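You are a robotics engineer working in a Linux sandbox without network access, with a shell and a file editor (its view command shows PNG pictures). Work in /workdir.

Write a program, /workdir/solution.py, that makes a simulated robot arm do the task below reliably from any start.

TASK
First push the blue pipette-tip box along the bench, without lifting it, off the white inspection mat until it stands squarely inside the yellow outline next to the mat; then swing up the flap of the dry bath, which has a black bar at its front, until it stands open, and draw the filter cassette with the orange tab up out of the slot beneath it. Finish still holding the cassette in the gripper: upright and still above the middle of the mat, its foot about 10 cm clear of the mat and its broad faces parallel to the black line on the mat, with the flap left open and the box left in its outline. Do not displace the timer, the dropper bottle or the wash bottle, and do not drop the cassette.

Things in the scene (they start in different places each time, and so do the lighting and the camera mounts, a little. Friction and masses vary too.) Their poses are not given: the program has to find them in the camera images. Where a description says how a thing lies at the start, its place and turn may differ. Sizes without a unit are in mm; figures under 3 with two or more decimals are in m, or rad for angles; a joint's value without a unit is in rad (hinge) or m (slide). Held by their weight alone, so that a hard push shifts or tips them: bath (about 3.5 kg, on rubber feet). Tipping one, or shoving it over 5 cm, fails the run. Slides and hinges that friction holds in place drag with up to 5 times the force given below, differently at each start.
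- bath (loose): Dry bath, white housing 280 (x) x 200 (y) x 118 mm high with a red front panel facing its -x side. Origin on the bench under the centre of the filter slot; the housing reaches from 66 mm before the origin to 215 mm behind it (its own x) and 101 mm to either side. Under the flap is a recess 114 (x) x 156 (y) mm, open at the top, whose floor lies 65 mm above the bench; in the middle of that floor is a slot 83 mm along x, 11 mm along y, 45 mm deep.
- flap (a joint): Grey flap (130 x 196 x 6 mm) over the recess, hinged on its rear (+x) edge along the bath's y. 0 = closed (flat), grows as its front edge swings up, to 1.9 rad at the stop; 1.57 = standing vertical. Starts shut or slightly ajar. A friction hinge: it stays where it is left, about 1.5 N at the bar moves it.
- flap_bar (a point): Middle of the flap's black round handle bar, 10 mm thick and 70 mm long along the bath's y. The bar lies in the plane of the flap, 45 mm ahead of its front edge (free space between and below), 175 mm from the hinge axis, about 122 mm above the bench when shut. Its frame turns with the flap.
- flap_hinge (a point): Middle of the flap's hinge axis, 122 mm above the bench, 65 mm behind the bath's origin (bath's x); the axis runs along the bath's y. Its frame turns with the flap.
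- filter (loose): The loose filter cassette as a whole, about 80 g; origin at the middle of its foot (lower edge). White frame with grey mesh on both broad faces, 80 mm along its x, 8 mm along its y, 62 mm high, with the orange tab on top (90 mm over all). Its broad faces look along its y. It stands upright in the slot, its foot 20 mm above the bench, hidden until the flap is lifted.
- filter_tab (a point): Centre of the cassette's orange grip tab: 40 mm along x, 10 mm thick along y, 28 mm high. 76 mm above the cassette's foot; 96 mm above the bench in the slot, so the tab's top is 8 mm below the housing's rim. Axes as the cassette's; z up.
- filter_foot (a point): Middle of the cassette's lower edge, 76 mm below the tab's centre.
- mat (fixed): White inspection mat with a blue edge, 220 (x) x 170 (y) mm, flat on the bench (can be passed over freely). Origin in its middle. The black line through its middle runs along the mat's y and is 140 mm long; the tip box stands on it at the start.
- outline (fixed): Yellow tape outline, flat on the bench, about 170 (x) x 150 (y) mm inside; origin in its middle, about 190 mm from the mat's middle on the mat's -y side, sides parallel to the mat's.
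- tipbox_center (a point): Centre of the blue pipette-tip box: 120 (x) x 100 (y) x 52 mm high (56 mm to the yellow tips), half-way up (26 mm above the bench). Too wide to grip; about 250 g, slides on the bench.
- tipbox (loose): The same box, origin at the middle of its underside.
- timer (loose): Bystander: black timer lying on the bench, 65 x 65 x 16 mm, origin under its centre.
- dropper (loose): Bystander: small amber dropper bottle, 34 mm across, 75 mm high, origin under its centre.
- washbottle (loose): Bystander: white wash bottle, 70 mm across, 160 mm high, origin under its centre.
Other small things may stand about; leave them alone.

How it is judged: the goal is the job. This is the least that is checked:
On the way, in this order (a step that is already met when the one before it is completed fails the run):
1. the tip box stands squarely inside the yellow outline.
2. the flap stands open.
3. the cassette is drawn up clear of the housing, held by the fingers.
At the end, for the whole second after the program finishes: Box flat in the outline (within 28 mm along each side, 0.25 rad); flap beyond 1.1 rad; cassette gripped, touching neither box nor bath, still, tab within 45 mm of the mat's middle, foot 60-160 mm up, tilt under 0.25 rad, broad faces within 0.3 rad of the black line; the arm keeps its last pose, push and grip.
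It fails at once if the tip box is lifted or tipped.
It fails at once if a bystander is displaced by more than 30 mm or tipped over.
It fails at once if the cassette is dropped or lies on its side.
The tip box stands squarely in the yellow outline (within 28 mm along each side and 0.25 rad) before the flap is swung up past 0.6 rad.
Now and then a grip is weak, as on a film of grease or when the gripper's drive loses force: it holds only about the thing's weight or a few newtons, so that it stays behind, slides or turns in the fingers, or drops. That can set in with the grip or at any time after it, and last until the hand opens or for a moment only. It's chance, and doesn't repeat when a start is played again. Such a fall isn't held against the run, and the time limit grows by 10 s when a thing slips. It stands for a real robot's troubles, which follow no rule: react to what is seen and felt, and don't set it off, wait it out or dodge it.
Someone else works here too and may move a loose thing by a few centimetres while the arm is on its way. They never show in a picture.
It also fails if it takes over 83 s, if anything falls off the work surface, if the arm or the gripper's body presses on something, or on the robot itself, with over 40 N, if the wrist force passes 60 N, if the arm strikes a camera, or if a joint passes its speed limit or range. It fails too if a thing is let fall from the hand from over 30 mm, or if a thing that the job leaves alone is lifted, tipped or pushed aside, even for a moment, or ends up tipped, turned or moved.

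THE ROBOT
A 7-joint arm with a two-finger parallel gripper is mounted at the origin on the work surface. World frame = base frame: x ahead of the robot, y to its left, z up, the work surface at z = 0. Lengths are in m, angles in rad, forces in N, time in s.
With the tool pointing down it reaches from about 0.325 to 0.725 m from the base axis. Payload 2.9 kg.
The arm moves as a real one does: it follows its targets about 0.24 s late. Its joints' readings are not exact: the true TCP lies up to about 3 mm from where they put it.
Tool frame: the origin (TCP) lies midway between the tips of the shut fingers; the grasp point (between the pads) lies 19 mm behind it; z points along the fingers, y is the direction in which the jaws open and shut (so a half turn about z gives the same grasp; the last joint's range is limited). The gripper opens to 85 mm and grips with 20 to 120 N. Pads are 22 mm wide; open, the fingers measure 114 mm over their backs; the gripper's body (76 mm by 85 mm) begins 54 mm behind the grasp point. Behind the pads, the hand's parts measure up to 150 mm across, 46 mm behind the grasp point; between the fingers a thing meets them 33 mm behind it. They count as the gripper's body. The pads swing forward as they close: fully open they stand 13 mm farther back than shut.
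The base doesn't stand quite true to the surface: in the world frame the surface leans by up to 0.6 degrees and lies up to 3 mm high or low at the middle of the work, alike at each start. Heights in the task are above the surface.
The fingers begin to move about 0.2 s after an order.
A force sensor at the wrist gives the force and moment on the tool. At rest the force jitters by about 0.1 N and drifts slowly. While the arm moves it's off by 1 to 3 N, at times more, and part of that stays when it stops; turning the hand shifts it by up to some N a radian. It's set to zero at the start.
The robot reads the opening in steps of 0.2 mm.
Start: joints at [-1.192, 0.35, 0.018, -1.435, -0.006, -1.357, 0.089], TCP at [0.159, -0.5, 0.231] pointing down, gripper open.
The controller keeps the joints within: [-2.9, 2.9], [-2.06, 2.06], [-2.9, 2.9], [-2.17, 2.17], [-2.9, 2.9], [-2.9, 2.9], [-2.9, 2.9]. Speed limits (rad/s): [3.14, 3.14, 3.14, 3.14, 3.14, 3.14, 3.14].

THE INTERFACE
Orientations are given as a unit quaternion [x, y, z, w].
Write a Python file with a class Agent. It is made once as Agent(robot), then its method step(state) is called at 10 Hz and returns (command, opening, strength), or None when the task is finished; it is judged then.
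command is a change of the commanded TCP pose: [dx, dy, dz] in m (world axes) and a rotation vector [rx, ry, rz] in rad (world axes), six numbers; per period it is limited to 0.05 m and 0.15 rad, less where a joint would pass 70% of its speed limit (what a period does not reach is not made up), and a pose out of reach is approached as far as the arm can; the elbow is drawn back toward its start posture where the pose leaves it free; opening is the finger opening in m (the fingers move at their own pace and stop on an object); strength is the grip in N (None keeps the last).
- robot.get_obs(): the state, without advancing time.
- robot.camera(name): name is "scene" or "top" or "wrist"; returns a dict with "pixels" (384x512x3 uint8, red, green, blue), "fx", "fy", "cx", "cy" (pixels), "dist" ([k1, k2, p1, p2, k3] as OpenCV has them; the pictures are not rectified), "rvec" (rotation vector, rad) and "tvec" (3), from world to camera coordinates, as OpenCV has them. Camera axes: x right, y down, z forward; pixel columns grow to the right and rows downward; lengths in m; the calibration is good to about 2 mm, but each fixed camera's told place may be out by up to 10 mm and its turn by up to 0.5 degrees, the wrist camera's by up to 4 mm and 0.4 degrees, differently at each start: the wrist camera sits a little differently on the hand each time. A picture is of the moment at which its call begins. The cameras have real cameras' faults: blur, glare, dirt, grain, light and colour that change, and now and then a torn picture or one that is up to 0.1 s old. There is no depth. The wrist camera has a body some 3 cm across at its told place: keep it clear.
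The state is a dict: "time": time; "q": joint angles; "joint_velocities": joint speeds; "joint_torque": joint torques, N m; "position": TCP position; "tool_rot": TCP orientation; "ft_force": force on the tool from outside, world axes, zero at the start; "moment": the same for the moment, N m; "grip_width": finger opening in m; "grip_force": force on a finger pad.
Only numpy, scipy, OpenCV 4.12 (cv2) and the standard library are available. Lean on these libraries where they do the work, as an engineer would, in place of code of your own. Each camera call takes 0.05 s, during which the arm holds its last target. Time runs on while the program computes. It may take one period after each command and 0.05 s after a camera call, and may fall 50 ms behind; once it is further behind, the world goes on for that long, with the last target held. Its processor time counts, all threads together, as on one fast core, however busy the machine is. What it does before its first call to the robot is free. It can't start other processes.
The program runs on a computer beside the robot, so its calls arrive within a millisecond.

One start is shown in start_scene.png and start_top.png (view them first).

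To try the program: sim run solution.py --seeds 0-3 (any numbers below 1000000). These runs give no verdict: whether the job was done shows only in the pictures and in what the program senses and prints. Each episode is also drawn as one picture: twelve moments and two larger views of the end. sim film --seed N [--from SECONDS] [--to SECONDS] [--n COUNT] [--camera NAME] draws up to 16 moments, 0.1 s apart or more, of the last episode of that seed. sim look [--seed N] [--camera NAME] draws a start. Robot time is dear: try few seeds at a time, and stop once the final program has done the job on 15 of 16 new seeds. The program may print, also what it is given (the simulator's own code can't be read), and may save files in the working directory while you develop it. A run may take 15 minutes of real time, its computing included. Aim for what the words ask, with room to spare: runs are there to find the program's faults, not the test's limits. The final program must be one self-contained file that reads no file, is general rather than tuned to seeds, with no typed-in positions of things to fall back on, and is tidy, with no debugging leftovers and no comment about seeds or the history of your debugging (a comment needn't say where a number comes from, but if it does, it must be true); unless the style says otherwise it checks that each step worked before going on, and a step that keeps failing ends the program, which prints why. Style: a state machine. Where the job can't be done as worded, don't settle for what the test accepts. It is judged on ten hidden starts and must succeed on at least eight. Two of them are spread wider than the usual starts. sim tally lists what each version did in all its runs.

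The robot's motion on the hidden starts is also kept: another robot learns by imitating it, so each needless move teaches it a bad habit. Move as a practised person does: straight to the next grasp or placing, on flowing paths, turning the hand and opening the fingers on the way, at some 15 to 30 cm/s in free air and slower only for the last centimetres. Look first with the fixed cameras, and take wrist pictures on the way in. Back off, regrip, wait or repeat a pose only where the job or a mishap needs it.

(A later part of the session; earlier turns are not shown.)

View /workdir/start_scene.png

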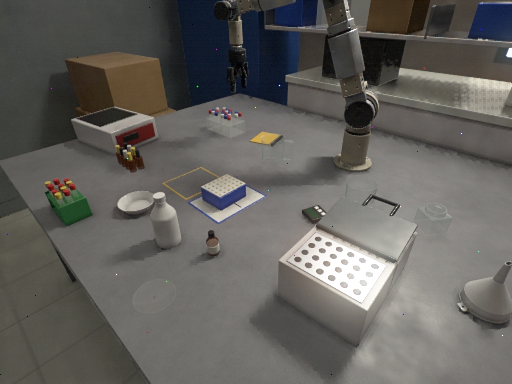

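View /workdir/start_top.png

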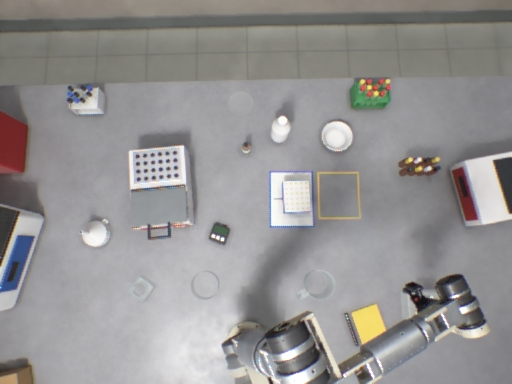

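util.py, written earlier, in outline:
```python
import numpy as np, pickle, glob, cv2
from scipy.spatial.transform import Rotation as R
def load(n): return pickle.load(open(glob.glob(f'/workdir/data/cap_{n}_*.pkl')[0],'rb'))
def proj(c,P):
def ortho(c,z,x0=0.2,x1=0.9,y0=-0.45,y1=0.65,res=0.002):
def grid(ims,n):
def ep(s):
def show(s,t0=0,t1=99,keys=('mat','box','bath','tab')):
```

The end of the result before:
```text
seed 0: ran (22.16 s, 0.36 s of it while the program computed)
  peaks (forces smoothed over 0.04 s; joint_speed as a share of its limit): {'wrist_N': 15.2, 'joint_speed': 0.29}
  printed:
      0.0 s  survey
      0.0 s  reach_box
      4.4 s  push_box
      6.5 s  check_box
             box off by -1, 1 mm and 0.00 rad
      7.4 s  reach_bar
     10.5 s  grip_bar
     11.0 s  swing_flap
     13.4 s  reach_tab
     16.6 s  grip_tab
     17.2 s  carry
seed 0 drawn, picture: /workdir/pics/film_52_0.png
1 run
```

View /workdir/pics/film_52_0.png

```bash
cd /workdir; python3 -c "
from util import *
show(0,0,7.5,('mat','box'));show(0,7.5,13.4,('bath',));show(0,13.4,99,('tab',)); L,_=ep(0); print(L[-1]['stance'],L[-1]['co'],L[50]['flap'],L[-1]['trim'])
sheet(0,6.4,99,20)"
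```

View /workdir/m.png

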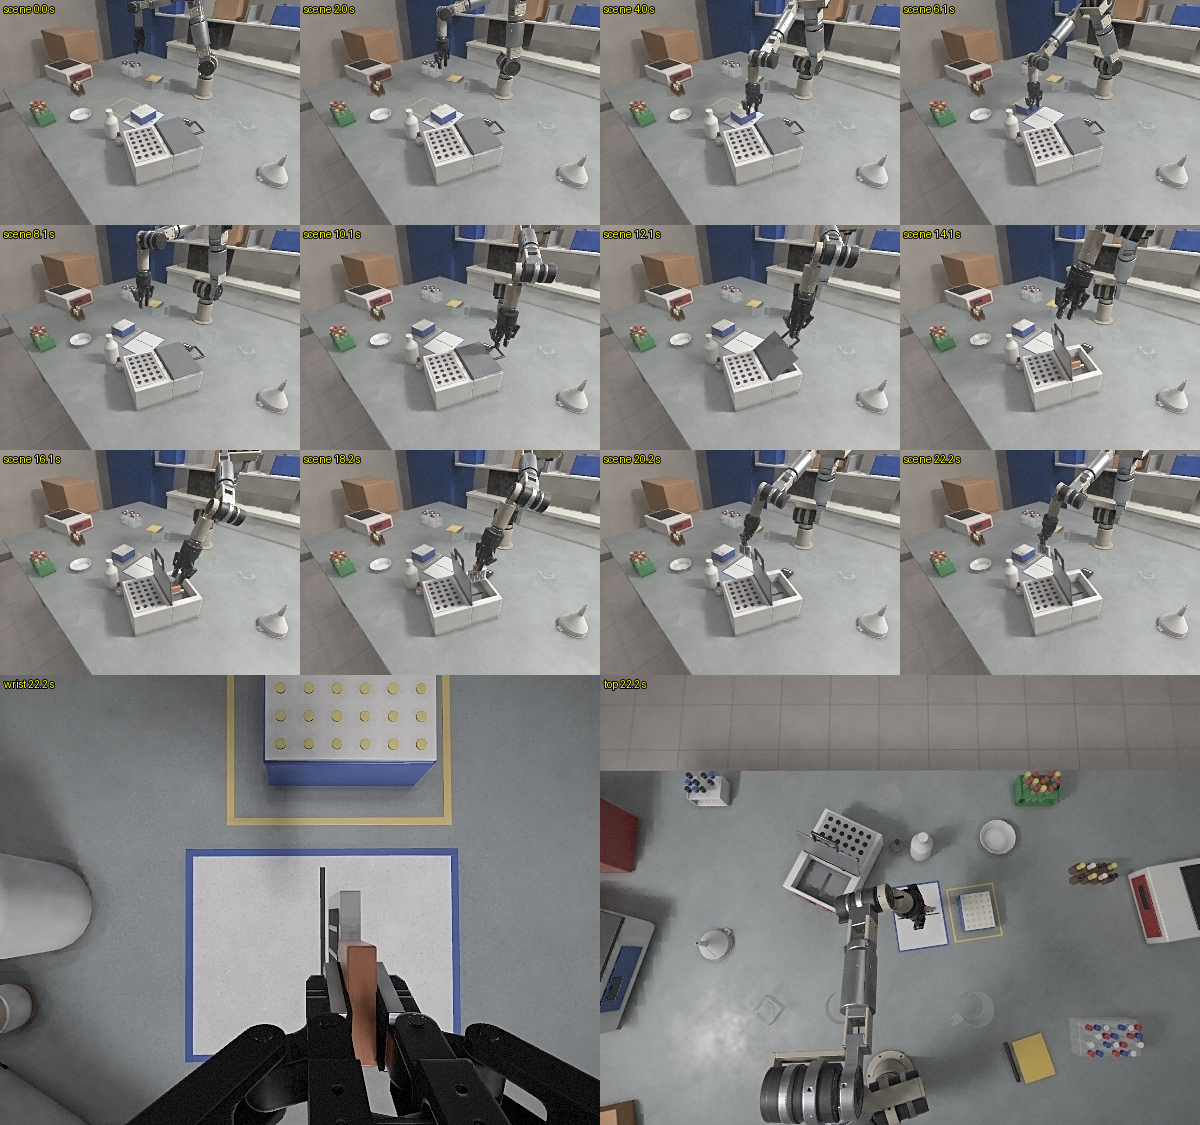

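```text
 0.00 [ 0.163 -0.494  0.228 -1.269] [ 0.16  -0.498  0.228] F [0. 0. 0.] w 85.4 0 mat [ 0.507 -0.093  0.138] 0 box [ 0.51  -0.098 -0.047] 0
 0.62 [ 0.174 -0.48   0.228 -1.28 ] [ 0.16  -0.498  0.228] F [ 0.  -0.2 -0.4] w 85.4 0 mat [ 0.507 -0.093  0.138] 0 box [ 0.51  -0.098 -0.047] 0
 0.72 [ 0.185 -0.466  0.227 -1.291] [ 0.161 -0.498  0.23 ] F [-0.5 -0.8  0.1] w 85.4 0 mat [ 0.507 -0.093  0.138] 0 box [ 0.51  -0.098 -0.047] 0
 0.82 [ 0.199 -0.448  0.226 -1.305] [ 0.165 -0.493  0.231] F [-1.3 -0.4  0.3] w 73.3 0 mat [ 0.507 -0.093  0.138] 0 box [ 0.51  -0.098 -0.047] 0
 0.92 [ 0.215 -0.427  0.225 -1.322] [ 0.173 -0.483  0.23 ] F [-0.4 -0.6 -1. ] w 59.1 0 mat [ 0.507 -0.093  0.138] 0 box [ 0.51  -0.098 -0.047] 0
 1.02 [ 0.233 -0.405  0.224 -1.339] [ 0.183 -0.47   0.23 ] F [ 0.7 -0.  -0.2] w 50.0 0 mat [ 0.507 -0.093  0.138] 0 box [ 0.51  -0.098 -0.047] 0
 1.12 [ 0.25  -0.384  0.223 -1.356] [ 0.196 -0.454  0.23 ] F [-0.9  0.4 -0.1] w 50.0 0 mat [ 0.507 -0.093  0.138] 0 box [ 0.51  -0.098 -0.047] 0
 1.22 [ 0.267 -0.362  0.222 -1.373] [ 0.211 -0.436  0.229] F [ 1.   0.3 -0.9] w 50.0 0 mat [ 0.507 -0.093  0.138] 0 box [ 0.51  -0.098 -0.047] 0
 1.32 [ 0.284 -0.34   0.221 -1.39 ] [ 0.227 -0.415  0.228] F [-1.2 -0.  -0.6] w 50.0 0 mat [ 0.507 -0.093  0.138] 0 box [ 0.51  -0.098 -0.047] 0
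 1.42 [ 0.301 -0.318  0.219 -1.407] [ 0.244 -0.394  0.227] F [-0.3  0.1 -1.2] w 50.0 0 mat [ 0.507 -0.093  0.138] 0 box [ 0.51  -0.098 -0.047] 0
 1.52 [ 0.318 -0.297  0.218 -1.424] [ 0.261 -0.373  0.226] F [ 0.8  1.1 -0.4] w 50.0 0 mat [ 0.507 -0.093  0.138] 0 box [ 0.51  -0.098 -0.047] 0
 1.62 [ 0.335 -0.275  0.216 -1.441] [ 0.278 -0.351  0.225] F [-0.1  1.   0.5] w 50.0 0 mat [ 0.507 -0.093  0.138] 0 box [ 0.51  -0.098 -0.047] 0
 1.72 [ 0.352 -0.253  0.215 -1.458] [ 0.295 -0.33   0.223] F [ 0.7  1.3 -0.2] w 50.0 0 mat [ 0.507 -0.093  0.138] 0 box [ 0.51  -0.098 -0.047] 0
 1.87 [ 0.374 -0.225  0.212 -1.479] [ 0.32  -0.298  0.221] F [ 0.9 -0.1 -0. ] w 50.0 0 mat [ 0.507 -0.093  0.138] 0 box [ 0.51  -0.098 -0.047] 0
 2.02 [ 0.395 -0.197  0.21  -1.501] [ 0.34  -0.271  0.22 ] F [ 0.2 -0.1  0. ] w 50.0 0 mat [ 0.507 -0.093  0.138] 0 box [ 0.51  -0.098 -0.047] 0
 2.17 [ 0.417 -0.169  0.207 -1.523] [ 0.357 -0.249  0.218] F [-0.2  0.  -0.8] w 50.0 0 mat [ 0.507 -0.093  0.138] 0 box [ 0.51  -0.098 -0.047] 0
 2.32 [ 0.438 -0.141  0.204 -1.544] [ 0.376 -0.223  0.218] F [0.2 1.1 1.7] w 50.0 0 mat [ 0.507 -0.093  0.138] 0 box [ 0.51  -0.098 -0.047] 0
 2.47 [ 0.46  -0.112  0.2   -1.565] [ 0.396 -0.194  0.213] F [ 0.2  0.6 -0.2] w 50.0 0 mat [ 0.506 -0.091  0.139] 1 box [ 0.508 -0.096 -0.046] 0
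 2.62 [ 0.479 -0.083  0.195 -1.585] [ 0.417 -0.167  0.21 ] F [ 0.3 -0.  -0.3] w 50.0 0 mat [ 0.505 -0.091  0.139] 2 box [ 0.508 -0.096 -0.046] 0
 2.77 [ 0.499 -0.054  0.187 -1.605] [ 0.439 -0.139  0.207] F [ 1.5  1.5 -1.1] w 50.0 0 mat [ 0.504 -0.09   0.136] 3 box [ 0.506 -0.094 -0.046] 1
 2.92 [ 0.509 -0.029  0.166 -1.616] [ 0.459 -0.111  0.202] F [ 1.6  0.1 -0.3] w 50.0 0 mat [ 0.504 -0.089  0.14 ] 4 box [ 0.506 -0.094 -0.046] 2
 3.07 [ 0.509 -0.019  0.134 -1.616] [ 0.479 -0.083  0.196] F [0.7 0.8 0.6] w 50.0 0 mat [ 0.503 -0.089  0.141] 5 box [ 0.505 -0.094 -0.046] 3
 3.22 [ 0.509 -0.017  0.106 -1.616] [ 0.495 -0.055  0.183] F [ 0.1 -0.8  0.8] w 50.0 0 mat [ 0.503 -0.089  0.141] 6 box [ 0.505 -0.093 -0.046] 4
 3.37 [ 0.509 -0.017  0.085 -1.616] [ 0.506 -0.032  0.162] F [ 0.5 -0.6 -0. ] w 50.0 0 mat [ 0.503 -0.089  0.141] 7 box [ 0.505 -0.093 -0.046] 5
 3.52 [ 0.508 -0.017  0.07  -1.616] [ 0.509 -0.019  0.135] F [ 1.1  0.5 -0.8] w 50.0 0 mat [ 0.503 -0.089  0.141] 8 box [ 0.505 -0.093 -0.042] 6
 3.67 [ 0.508 -0.016  0.061 -1.613] [ 0.509 -0.016  0.11 ] F [ 0.2 -0.  -0.5] w 50.0 0 mat [ 0.502 -0.089  0.148] 9 box [ 0.504 -0.093 -0.042] 7
 3.82 [ 0.508 -0.016  0.052 -1.613] [ 0.509 -0.015  0.091] F [ 1.4  0.1 -0.2] w 50.0 0 mat [ 0.502 -0.09   0.145] 10 box [ 0.504 -0.093 -0.042] 7
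 3.97 [ 0.508 -0.016  0.043 -1.613] [ 0.508 -0.016  0.075] F [ 0.3  0.  -0.4] w 50.0 0 mat [ 0.502 -0.09   0.139] 11 box [ 0.504 -0.093 -0.042] 7
 4.12 [ 0.508 -0.016  0.034 -1.613] [ 0.508 -0.019  0.062] F [ 0.9 -0.5  0. ] w 50.0 0 mat [ 0.502 -0.09   0.139] 11 box [ 0.504 -0.093 -0.042] 7
 4.22 [ 0.508 -0.016  0.028 -1.613] [ 0.507 -0.021  0.055] F [ 0.8 -0.5  0.5] w 50.0 0 mat [ 0.502 -0.09   0.139] 11 box [ 0.504 -0.093 -0.042] 7
 4.32 [ 0.508 -0.016  0.028 -1.613] [ 0.507 -0.023  0.046] F [ 0.5 -0.2 -0.1] w 50.0 0 mat [ 0.502 -0.09   0.139] 11 box [ 0.504 -0.093 -0.042] 7
 4.42 [ 0.507 -0.021  0.028 -1.612] [ 0.507 -0.023  0.038] F [-0.1 -0.  -0.3] w 50.0 0 mat [ 0.502 -0.09   0.139] 11 box [ 0.504 -0.093 -0.042] 7
 4.52 [ 0.507 -0.031  0.028 -1.609] [ 0.507 -0.02   0.033] F [ 0.6 -0.2 -0.6] w 50.0 0 mat [ 0.502 -0.09   0.139] 11 box [ 0.504 -0.093 -0.042] 7
 4.62 [ 0.507 -0.043  0.028 -1.598] [ 0.508 -0.017  0.03 ] F [ 0.2  0.1 -0.3] w 50.0 0 mat [ 0.502 -0.09   0.139] 11 box [ 0.504 -0.093 -0.042] 7
 4.72 [ 0.506 -0.054  0.028 -1.582] [ 0.507 -0.017  0.029] F [0.9 1.  0.1] w 50.0 0 mat [ 0.502 -0.09   0.139] 11 box [ 0.504 -0.093 -0.042] 7
 4.82 [ 0.506 -0.065  0.028 -1.563] [ 0.506 -0.027  0.027] F [ 0.7  0.  -0.4] w 50.0 0 mat [ 0.502 -0.09   0.139] 11 box [ 0.504 -0.093 -0.042] 7
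 4.92 [ 0.505 -0.076  0.028 -1.543] [ 0.504 -0.038  0.026] F [0.6 0.3 0.5] w 50.0 0 mat [ 0.502 -0.09   0.139] 11 box [ 0.504 -0.093 -0.042] 7
 5.02 [ 0.504 -0.087  0.028 -1.523] [ 0.503 -0.048  0.026] F [1.  0.4 0.5] w 50.0 0 mat [ 0.502 -0.09   0.139] 11 box [ 0.504 -0.093 -0.042] 7
 5.12 [ 0.504 -0.098  0.028 -1.502] [ 0.503 -0.059  0.026] F [-0.2  1.   0.3] w 50.0 0 mat [ 0.502 -0.09   0.139] 11 box [ 0.504 -0.093 -0.042] 7
 5.22 [ 0.503 -0.109  0.028 -1.484] [ 0.502 -0.07   0.026] F [1.2 0.2 0.8] w 50.0 0 mat [ 0.502 -0.09   0.139] 11 box [ 0.504 -0.093 -0.042] 7
 5.32 [ 0.503 -0.12   0.028 -1.47 ] [ 0.502 -0.081  0.026] F [ 0.8  0.8 -0.3] w 50.0 0 mat [ 0.502 -0.09   0.139] 11 box [ 0.504 -0.093 -0.042] 7
 5.42 [ 0.503 -0.132  0.028 -1.459] [ 0.502 -0.092  0.026] F [ 0.1  1.5 -0.2] w 50.0 0 mat [ 0.502 -0.09   0.139] 11 box [ 0.504 -0.093 -0.042] 7
 5.52 [ 0.503 -0.144  0.028 -1.45 ] [ 0.502 -0.103  0.026] F [-0.2  0.4  1.6] w 50.0 0 mat [ 0.502 -0.09   0.139] 11 box [ 0.504 -0.093 -0.042] 7
 5.62 [ 0.503 -0.156  0.028 -1.444] [ 0.502 -0.114  0.026] F [-0.   1.5  0.9] w 50.0 0 mat [ 0.502 -0.09   0.139] 11 box [ 0.504 -0.093 -0.042] 7
 5.72 [ 0.504 -0.168  0.028 -1.439] [ 0.502 -0.126  0.026] F [0.7 0.  1.3] w 50.0 0 mat [ 0.502 -0.09   0.139] 11 box [ 0.504 -0.093 -0.042] 7
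 5.82 [ 0.504 -0.18   0.028 -1.436] [ 0.502 -0.137  0.026] F [0.4 0.5 1. ] w 50.0 0 mat [ 0.502 -0.09   0.139] 11 box [ 0.504 -0.093 -0.042] 7
 5.92 [ 0.505 -0.192  0.028 -1.434] [ 0.502 -0.149  0.026] F [0.7 0.6 1.3] w 50.0 0 mat [ 0.502 -0.09   0.139] 11 box [ 0.504 -0.093 -0.042] 7
 6.02 [ 0.505 -0.203  0.028 -1.432] [ 0.502 -0.161  0.026] F [ 0.3  1.1 -0.3] w 50.0 0 mat [ 0.502 -0.09   0.139] 11 box [ 0.504 -0.093 -0.042] 7
 6.12 [ 0.505 -0.211  0.028 -1.432] [ 0.503 -0.174  0.026] F [ 0.1  0.9 -0.5] w 50.0 0 mat [ 0.502 -0.09   0.139] 11 box [ 0.504 -0.093 -0.042] 7
 6.22 [ 0.506 -0.215  0.028 -1.432] [ 0.504 -0.186  0.027] F [ 0.2 -0.6 -0.1] w 50.0 0 mat [ 0.502 -0.09   0.139] 11 box [ 0.504 -0.093 -0.042] 7
 6.32 [ 0.506 -0.215  0.028 -1.432] [ 0.504 -0.198  0.027] F [-0.3  0.1  0.1] w 50.0 0 mat [ 0.502 -0.09   0.139] 11 box [ 0.504 -0.093 -0.042] 7
 6.42 [ 0.506 -0.215  0.028 -1.432] [ 0.504 -0.209  0.027] F [-0.3  0.8 -0.9] w 50.0 0 mat [ 0.502 -0.09   0.139] 11 box [ 0.504 -0.093 -0.042] 7
 6.52 [ 0.505 -0.213  0.032 -1.432] [ 0.502 -0.217  0.028] F [-0.5 -0.8 -0.4] w 50.0 0 mat [ 0.502 -0.09   0.139] 11 box [ 0.514 -0.275  0.139] 1
 6.67 [ 0.504 -0.207  0.05  -1.432] [ 0.505 -0.215  0.028] F [ 1.   0.2 -0.2] w 50.0 0 mat [ 0.502 -0.09   0.139] 11 box [ 0.514 -0.275  0.139] 1
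 6.82 [ 0.503 -0.199  0.079 -1.432] [ 0.505 -0.214  0.029] F [ 0.5  0.1 -0.2] w 50.0 0 mat [ 0.502 -0.09   0.139] 11 box [ 0.513 -0.275  0.139] 2
 6.97 [ 0.502 -0.19   0.114 -1.432] [ 0.503 -0.212  0.037] F [ 0.4 -0.3 -0.6] w 50.0 0 mat [ 0.502 -0.09   0.139] 11 box [ 0.513 -0.275  0.139] 2
 7.12 [ 0.501 -0.183  0.149 -1.432] [ 0.505 -0.204  0.06 ] F [0.2 0.7 0.2] w 50.0 0 mat [ 0.502 -0.09   0.139] 11 box [ 0.513 -0.275  0.139] 2
 7.27 [ 0.501 -0.181  0.158 -1.432] [ 0.504 -0.197  0.09 ] F [ 0.1  0.8 -0.5] w 50.0 0 mat [ 0.502 -0.09   0.139] 11 box [ 0.513 -0.275  0.139] 2
 7.42 [ 0.501 -0.162  0.188 -1.457] [ 0.504 -0.19   0.123] F [-0.3  0.5  1.1] w 50.0 0 mat [ 0.502 -0.09   0.139] 11 box [ 0.513 -0.275  0.139] 2
 7.57 [ 0.5   -0.136  0.212 -1.491] [ 0.502 -0.184  0.145] F [ 0.8  0.5 -1. ] w 50.0 0 bath [ 0.595  0.212 -0.442] 0
 7.67 [ 0.5   -0.113  0.225 -1.521] [ 0.501 -0.178  0.161] F [-0.6 -0.5 -1.4] w 50.0 0 bath [ 0.595  0.212 -0.442] 0
 7.77 [ 0.5   -0.089  0.236 -1.554] [ 0.501 -0.166  0.181] F [-0.4 -0.1  0.2] w 36.8 0 bath [ 0.595  0.212 -0.442] 0
 7.87 [ 0.5   -0.063  0.244 -1.587] [ 0.501 -0.146  0.201] F [ 0.7 -0.1  1.1] w 34.0 0 bath [ 0.595  0.212 -0.442] 0
 7.97 [ 0.499 -0.037  0.249 -1.622] [ 0.502 -0.123  0.217] F [ 0.4 -0.   0.6] w 34.0 0 bath [ 0.595  0.212 -0.442] 0
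 8.07 [ 0.499 -0.011  0.253 -1.657] [ 0.502 -0.098  0.229] F [-0.1  1.3  0.2] w 34.0 0 bath [ 0.595  0.212 -0.442] 0
 8.17 [ 0.499  0.016  0.256 -1.692] [ 0.501 -0.073  0.238] F [-0.6 -0.1  0.6] w 34.0 0 bath [ 0.595  0.212 -0.442] 0
 8.27 [ 0.498  0.042  0.257 -1.727] [ 0.501 -0.048  0.245] F [ 1.2 -0.2 -0.1] w 34.0 0 bath [ 0.595  0.212 -0.442] 0
 8.37 [ 0.498  0.069  0.257 -1.762] [ 0.501 -0.022  0.25 ] F [-0.1 -1.6 -0. ] w 34.0 0 bath [ 0.595  0.212 -0.442] 0
 8.52 [ 0.498  0.103  0.256 -1.807] [0.5   0.017 0.254] F [0.  0.9 0.1] w 34.0 0 bath [ 0.595  0.212 -0.442] 0
 8.67 [ 0.497  0.137  0.255 -1.852] [0.499 0.051 0.257] F [ 0.9 -1.2 -1. ] w 34.0 0 bath [ 0.595  0.212 -0.442] 0
 8.82 [ 0.497  0.171  0.252 -1.897] [0.499 0.077 0.26 ] F [ 0.9 -0.3 -0.8] w 34.0 0 bath [ 0.595  0.212 -0.442] 0
 8.97 [ 0.497  0.205  0.248 -1.942] [0.499 0.108 0.26 ] F [ 0.2 -1.6  1.1] w 34.0 0 bath [ 0.595  0.212 -0.442] 0
 9.12 [ 0.496  0.238  0.238 -1.986] [0.499 0.144 0.258] F [ 0.2 -1.   0.8] w 34.0 0 bath [ 0.595  0.212 -0.442] 0
 9.27 [ 0.496  0.258  0.215 -2.012] [0.498 0.18  0.255] F [ 1.6 -0.6  0. ] w 34.0 0 bath [ 0.594  0.212 -0.444] 1
 9.42 [ 0.496  0.259  0.187 -2.015] [0.496 0.214 0.248] F [ 0.8 -0.6  1.4] w 34.0 0 bath [ 0.594  0.212 -0.443] 2
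 9.57 [ 0.495  0.259  0.165 -2.013] [0.494 0.244 0.233] F [ 0.9  0.4 -0.1] w 34.0 0 bath [ 0.593  0.212 -0.443] 3
 9.72 [ 0.494  0.259  0.15  -2.014] [0.495 0.259 0.213] F [ 0.1  0.1 -0.6] w 34.0 0 bath [ 0.593  0.211 -0.443] 4
 9.87 [ 0.494  0.258  0.141 -2.014] [0.495 0.264 0.189] F [ 0.6 -0.4 -0.3] w 34.0 0 bath [ 0.593  0.212 -0.439] 5
10.02 [ 0.494  0.258  0.132 -2.01 ] [0.495 0.265 0.17 ] F [ 0.7  0.7 -0.8] w 34.0 0 bath [ 0.593  0.212 -0.439] 5
10.17 [ 0.494  0.258  0.123 -2.01 ] [0.494 0.261 0.153] F [ 0.6  0.3 -0.4] w 34.0 0 bath [ 0.593  0.212 -0.439] 5
10.32 [ 0.494  0.258  0.117 -2.01 ] [0.495 0.259 0.14 ] F [ 0.9 -0.9 -0. ] w 34.0 0 bath [ 0.593  0.212 -0.439] 5
10.47 [ 0.494  0.258  0.117 -2.01 ] [0.495 0.257 0.129] F [ 1.4 -0.  -0.2] w 34.0 0 bath [ 0.593  0.212 -0.439] 5
10.57 [ 0.494  0.258  0.117 -2.01 ] [0.495 0.255 0.123] F [ 1.1 -0.7 -0. ] w 34.0 0 bath [ 0.593  0.212 -0.439] 5
10.67 [ 0.494  0.258  0.117 -2.01 ] [0.496 0.254 0.119] F [ 1.5 -0.8  0.4] w 34.0 0 bath [ 0.593  0.212 -0.439] 5
10.77 [ 0.494  0.258  0.117 -2.01 ] [0.496 0.253 0.117] F [-1.2  3.1  2.8] w 20.6 4 bath [ 0.593  0.212 -0.439] 5
10.87 [ 0.494  0.258  0.117 -2.01 ] [0.491 0.257 0.115] F [-3.7 -7.4  2.1] w 8.9 22 bath [ 0.593  0.212 -0.439] 5
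10.97 [ 0.495  0.258  0.122 -2.01 ] [0.491 0.257 0.115] F [-2.5 -1.7  1.9] w 8.9 22 bath [ 0.593  0.212 -0.439] 5
11.07 [ 0.496  0.257  0.132 -2.01 ] [0.491 0.257 0.114] F [-2.7 -2.2  2.1] w 8.9 22 bath [ 0.593  0.212 -0.439] 5
11.17 [ 0.499  0.256  0.146 -2.01 ] [0.491 0.257 0.114] F [-3.4 -2.3 -1.7] w 8.9 22 bath [ 0.593  0.212 -0.439] 5
11.27 [ 0.504  0.254  0.162 -2.01 ] [0.491 0.257 0.117] F [-5.8 -2.8 -2.6] w 8.9 21 bath [ 0.593  0.212 -0.439] 5
11.37 [ 0.509  0.251  0.177 -2.01 ] [0.492 0.256 0.122] F [-6.6 -2.6 -3.9] w 8.9 21 bath [ 0.593  0.212 -0.439] 5
11.47 [ 0.516  0.247  0.192 -2.01 ] [0.493 0.256 0.133] F [-9.3 -2.8 -3.9] w 8.9 21 bath [ 0.593  0.212 -0.439] 5
11.57 [ 0.524  0.243  0.205 -2.01 ] [0.497 0.255 0.146] F [-8.2 -2.3 -2.4] w 8.9 21 bath [ 0.593  0.212 -0.439] 5
11.67 [ 0.533  0.239  0.218 -2.01 ] [0.501 0.254 0.161] F [-9.9 -1.9 -0.3] w 8.9 22 bath [ 0.593  0.212 -0.439] 5
11.77 [ 0.543  0.234  0.229 -2.01 ] [0.508 0.252 0.175] F [-11.1  -1.    0.9] w 8.9 22 bath [ 0.593  0.212 -0.439] 5
11.87 [ 0.553  0.228  0.24  -2.01 ] [0.515 0.25  0.189] F [-13.2   0.3   2.2] w 8.9 22 bath [ 0.593  0.212 -0.439] 5
11.97 [ 0.564  0.223  0.25  -2.01 ] [0.523 0.247 0.202] F [-12.4   0.4   3.1] w 8.9 22 bath [ 0.593  0.212 -0.439] 5
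12.07 [ 0.576  0.217  0.259 -2.01 ] [0.532 0.243 0.214] F [-12.8   0.2   4.3] w 8.9 22 bath [ 0.593  0.212 -0.439] 5
12.17 [ 0.589  0.211  0.266 -2.01 ] [0.543 0.238 0.227] F [-12.8  -0.4   5.7] w 8.9 22 bath [ 0.593  0.212 -0.439] 5
12.27 [ 0.602  0.204  0.272 -2.01 ] [0.555 0.232 0.241] F [-10.5   0.5   6. ] w 8.9 22 bath [ 0.593  0.212 -0.439] 5
12.37 [ 0.615  0.197  0.277 -2.01 ] [0.567 0.227 0.251] F [-11.5   0.7   9.1] w 8.9 22 bath [ 0.593  0.212 -0.439] 5
12.47 [ 0.629  0.19   0.281 -2.01 ] [0.581 0.221 0.259] F [-4.5  2.5  3.2] w 13.9 2 bath [ 0.593  0.212 -0.439] 5
12.57 [ 0.644  0.184  0.282 -2.01 ] [0.595 0.215 0.265] F [-3.1  3.2  2.5] w 13.9 2 bath [ 0.593  0.212 -0.439] 5
12.67 [ 0.657  0.177  0.282 -2.01 ] [0.608 0.208 0.271] F [-2.8  2.1  1.7] w 13.9 2 bath [ 0.593  0.212 -0.439] 5
12.77 [ 0.667  0.173  0.281 -2.01 ] [0.623 0.199 0.275] F [-1.6  2.8  1.5] w 13.9 1 bath [ 0.593  0.212 -0.439] 5
12.87 [ 0.675  0.169  0.281 -2.01 ] [0.637 0.189 0.277] F [-1.3  2.3  1.2] w 13.9 1 bath [ 0.593  0.212 -0.439] 5
12.97 [ 0.68   0.166  0.28  -2.01 ] [0.65  0.181 0.278] F [-0.1  1.8  2. ] w 13.9 1 bath [ 0.593  0.212 -0.439] 5
13.07 [ 0.68   0.166  0.28  -2.01 ] [0.661 0.175 0.278] F [-0.2  2.3  1.1] w 13.9 1 bath [ 0.593  0.212 -0.439] 5
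13.17 [ 0.68   0.166  0.28  -2.01 ] [0.67  0.171 0.278] F [-0.7  1.8  1.5] w 13.9 1 bath [ 0.593  0.212 -0.439] 5
13.27 [ 0.68   0.166  0.28  -2.01 ] [0.675 0.168 0.278] F [-1.   2.1  0.5] w 13.9 1 bath [ 0.593  0.212 -0.439] 5
13.37 [ 0.679  0.167  0.285 -2.009] [0.678 0.167 0.278] F [-0.9  1.6  0.1] w 13.9 1 bath [ 0.593  0.212 -0.439] 5
13.47 [ 0.676  0.169  0.294 -2.001] [0.679 0.167 0.278] F [-1.5  1.5 -0.5] w 13.9 1 tab [ 0.593  0.212 -0.439] 0
13.57 [ 0.67   0.171  0.306 -1.976] [0.679 0.166 0.278] F [-2.   0.9 -5.9] w 13.9 2 tab [ 0.593  0.212 -0.439] 0
13.67 [ 0.662  0.175  0.318 -1.923] [0.681 0.165 0.283] F [ 1.5 -0.4  1.1] w 27.3 0 tab [ 0.593  0.212 -0.439] 0
13.77 [ 0.653  0.18   0.328 -1.841] [0.678 0.162 0.287] F [ 1.  -0.4  0.1] w 39.8 0 tab [ 0.593  0.212 -0.439] 0
13.87 [ 0.644  0.184  0.335 -1.741] [0.674 0.16  0.299] F [ 0.6 -2.   0.4] w 40.0 0 tab [ 0.593  0.212 -0.439] 0
13.97 [ 0.635  0.189  0.339 -1.638] [0.666 0.169 0.31 ] F [ 0.1 -0.1  1.6] w 40.0 0 tab [ 0.593  0.212 -0.439] 0
14.07 [ 0.627  0.193  0.341 -1.532] [0.659 0.176 0.321] F [1.2 0.9 0.9] w 40.0 0 tab [ 0.593  0.212 -0.439] 0
14.17 [ 0.619  0.197  0.341 -1.426] [0.651 0.182 0.331] F [0.8 0.6 1.4] w 40.0 0 tab [ 0.593  0.212 -0.439] 0
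14.27 [ 0.611  0.201  0.341 -1.319] [0.642 0.186 0.336] F [ 0.7 -1.  -0.1] w 40.0 0 tab [ 0.593  0.212 -0.439] 0
14.37 [ 0.604  0.205  0.339 -1.212] [0.634 0.191 0.339] F [ 0.4 -0.   0.1] w 40.0 0 tab [ 0.593  0.212 -0.439] 0
14.47 [ 0.597  0.209  0.337 -1.106] [0.626 0.195 0.341] F [1.  0.2 0.7] w 40.0 0 tab [ 0.593  0.212 -0.439] 0
14.57 [ 0.591  0.212  0.332 -0.999] [0.617 0.198 0.341] F [ 0.2 -0.6  0.3] w 40.0 0 tab [ 0.593  0.212 -0.439] 0
14.67 [ 0.585  0.215  0.325 -0.894] [0.61  0.202 0.34 ] F [ 0.  -0.   0.2] w 40.0 0 tab [ 0.593  0.212 -0.439] 0
14.77 [ 0.58   0.218  0.315 -0.792] [0.603 0.206 0.337] F [0.  0.6 1.1] w 40.0 0 tab [ 0.593  0.212 -0.439] 0
14.87 [ 0.577  0.219  0.3   -0.698] [0.596 0.209 0.333] F [-0.7 -0.4 -1.1] w 40.0 0 tab [ 0.593  0.212 -0.439] 0
14.97 [ 0.576  0.22   0.281 -0.618] [0.591 0.212 0.326] F [-0.9  0.2  0.6] w 40.0 0 tab [ 0.595  0.214 -0.439] 1
15.12 [ 0.579  0.221  0.252 -0.531] [0.584 0.216 0.312] F [-0.6  0.5  0.3] w 40.0 0 tab [ 0.595  0.215 -0.439] 2
15.27 [ 0.583  0.22   0.221 -0.464] [0.581 0.219 0.295] F [-0.7  0.  -0.4] w 40.0 0 tab [ 0.595  0.215 -0.439] 3
15.42 [ 0.59   0.217  0.186 -0.439] [0.581 0.221 0.276] F [-1.1 -0.8  1.6] w 40.0 0 tab [ 0.595  0.215 -0.439] 4
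15.57 [ 0.596  0.214  0.157 -0.439] [0.583 0.223 0.249] F [-0.8 -0.6 -0.1] w 40.0 0 tab [ 0.595  0.214 -0.439] 5
15.72 [ 0.599  0.213  0.134 -0.439] [0.589 0.222 0.217] F [-0.7 -0.2  0.4] w 40.0 0 tab [ 0.595  0.214 -0.439] 6
15.87 [ 0.599  0.212  0.117 -0.439] [0.595 0.219 0.186] F [-0.4  0.5 -1.2] w 40.0 0 tab [ 0.594  0.214 -0.439] 7
16.02 [ 0.599  0.212  0.107 -0.439] [0.6   0.215 0.159] F [-1.4 -0.6 -0.7] w 40.0 0 tab [ 0.594  0.214 -0.439] 8
16.17 [ 0.599  0.211  0.098 -0.439] [0.604 0.21  0.137] F [-0.8 -1.3 -0.3] w 40.0 0 tab [ 0.593  0.214 -0.439] 9
16.32 [ 0.599  0.211  0.089 -0.439] [0.602 0.211 0.118] F [-0.7 -0.1 -0.7] w 40.0 0 tab [ 0.593  0.213 -0.439] 10
16.47 [ 0.599  0.211  0.08  -0.439] [0.6   0.211 0.105] F [-1.3 -0.2 -0.2] w 40.0 0 tab [ 0.593  0.213 -0.439] 10
16.57 [ 0.599  0.211  0.08  -0.439] [0.599 0.212 0.097] F [-1.2 -0.1 -0.2] w 40.0 0 tab [ 0.593  0.213 -0.439] 10
16.67 [ 0.599  0.211  0.08  -0.439] [0.599 0.212 0.088] F [-1.1  0.2 -0.2] w 40.0 0 tab [ 0.593  0.213 -0.439] 10
16.77 [ 0.599  0.211  0.08  -0.439] [0.598 0.211 0.082] F [-1.3 -0.1 -0.6] w 40.0 0 tab [ 0.593  0.213 -0.439] 10
16.87 [ 0.599  0.211  0.08  -0.439] [0.598 0.211 0.08 ] F [-0.7 -0.3 -0.5] w 26.8 0 tab [ 0.593  0.213 -0.439] 10
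16.97 [ 0.599  0.211  0.08  -0.439] [0.599 0.211 0.078] F [-1.  -0.5 -0.4] w 11.7 0 tab [ 0.593  0.213 -0.439] 10
17.07 [ 0.599  0.211  0.08  -0.439] [0.599 0.211 0.078] F [-0.5 -0.1  4.9] w 9.1 52 tab [ 0.593  0.213 -0.439] 10
17.17 [ 0.599  0.211  0.085 -0.439] [0.599 0.211 0.078] F [-0.9  0.1  8.1] w 9.1 53 tab [ 0.593  0.213 -0.439] 10
17.32 [ 0.599  0.211  0.104 -0.439] [0.599 0.211 0.078] F [0.1 0.2 8.4] w 9.1 53 tab [ 0.593  0.213 -0.439] 10
17.47 [ 0.599  0.211  0.134 -0.439] [0.598 0.21  0.078] F [ 0.4 -0.2  1.6] w 9.1 52 tab [ 0.593  0.213 -0.439] 10
17.62 [ 0.599  0.211  0.167 -0.439] [0.597 0.211 0.085] F [ 3.1  2.3 -4.1] w 9.1 51 tab [ 0.593  0.213 -0.439] 10
17.77 [ 0.598  0.208  0.199 -0.448] [0.597 0.211 0.109] F [ 0.9  0.2 -3. ] w 9.1 51 tab [ 0.593  0.213 -0.439] 10
17.92 [ 0.588  0.188  0.214 -0.517] [0.596 0.21  0.137] F [-0.9  0.8 -1.7] w 9.1 51 tab [ 0.593  0.213 -0.439] 10
18.07 [ 0.577  0.165  0.217 -0.596] [0.596 0.209 0.168] F [-0.6  1.3 -0.6] w 9.1 51 tab [ 0.593  0.213 -0.439] 10
18.31 [ 0.566  0.142  0.217 -0.675] [0.587 0.197 0.2  ] F [-0.4  0.1 -0.7] w 9.1 51 tab [ 0.593  0.213 -0.439] 10
18.46 [ 0.555  0.119  0.215 -0.754] [0.583 0.184 0.212] F [-0.6  0.4 -0.3] w 9.1 51 tab [ 0.593  0.213 -0.439] 10
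18.61 [ 0.545  0.096  0.212 -0.834] [0.574 0.159 0.214] F [-0.8  1.4 -1.4] w 9.1 51 tab [ 0.593  0.213 -0.439] 10
18.76 [ 0.537  0.072  0.208 -0.912] [0.564 0.135 0.214] F [-0.3 -0.  -0.2] w 9.1 51 tab [ 0.593  0.213 -0.439] 10
18.91 [ 0.529  0.048  0.203 -0.991] [0.554 0.111 0.212] F [ 0.1  0.1 -1.1] w 9.1 51 tab [ 0.593  0.213 -0.439] 10
19.06 [ 0.523  0.023  0.197 -1.068] [0.543 0.087 0.209] F [-0.6 -0.2 -0.9] w 9.1 51 tab [ 0.593  0.213 -0.439] 10
19.21 [ 0.517 -0.001  0.19  -1.145] [0.535 0.064 0.204] F [-0.9  0.2 -0.3] w 9.1 51 tab [ 0.593  0.213 -0.439] 10
19.36 [ 0.512 -0.026  0.183 -1.221] [0.527 0.041 0.199] F [-0.5 -0.5 -2.7] w 9.1 51 tab [ 0.593  0.213 -0.439] 10
19.51 [ 0.508 -0.051  0.175 -1.297] [0.521 0.017 0.193] F [ 0.1 -0.3 -0.9] w 9.1 51 tab [ 0.593  0.213 -0.439] 10
19.66 [ 0.506 -0.071  0.169 -1.358] [ 0.516 -0.008  0.188] F [-0.3  0.8 -0.9] w 9.1 51 tab [ 0.593  0.213 -0.439] 10
19.81 [ 0.504 -0.086  0.163 -1.403] [ 0.512 -0.032  0.18 ] F [-0.1 -0.2 -1.7] w 9.1 51 tab [ 0.593  0.213 -0.439] 10
19.96 [ 0.503 -0.096  0.16  -1.432] [ 0.508 -0.057  0.172] F [ 0.2 -0.4 -0.6] w 9.1 51 tab [ 0.593  0.213 -0.439] 10
20.11 [ 0.503 -0.096  0.16  -1.432] [ 0.505 -0.076  0.165] F [ 0.9 -0.9 -1.4] w 9.1 51 tab [ 0.593  0.213 -0.439] 10
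20.26 [ 0.503 -0.096  0.16  -1.432] [ 0.503 -0.088  0.161] F [ 0.4 -0.6 -1.2] w 9.1 51 tab [ 0.593  0.213 -0.439] 10
20.36 [ 0.503 -0.096  0.16  -1.432] [ 0.503 -0.092  0.159] F [-0.  -0.3 -1.6] w 9.1 51 tab [ 0.593  0.213 -0.439] 10
20.46 [ 0.503 -0.096  0.16  -1.432] [ 0.502 -0.095  0.158] F [ 0.3  0.1 -1.4] w 9.1 51 tab [ 0.593  0.213 -0.439] 10
20.56 [ 0.503 -0.096  0.16  -1.432] [ 0.501 -0.097  0.158] F [ 0.5 -0.3 -1.2] w 9.1 51 tab [ 0.593  0.213 -0.439] 10
20.66 [ 0.503 -0.096  0.16  -1.432] [ 0.502 -0.097  0.158] F [ 0.6 -0.  -1.5] w 9.1 51 tab [ 0.593  0.213 -0.439] 10
20.76 [ 0.503 -0.096  0.16  -1.432] [ 0.502 -0.097  0.157] F [ 0.4  0.1 -1.4] w 9.1 51 tab [ 0.593  0.213 -0.439] 10
20.86 [ 0.503 -0.096  0.16  -1.432] [ 0.502 -0.097  0.157] F [ 0.5 -0.  -1.1] w 9.1 51 tab [ 0.593  0.213 -0.439] 10
(0, 0.0, 0.0, 0.05, 0.016) -0.00173 0.08 [ 0.     0.001 -0.004]
```

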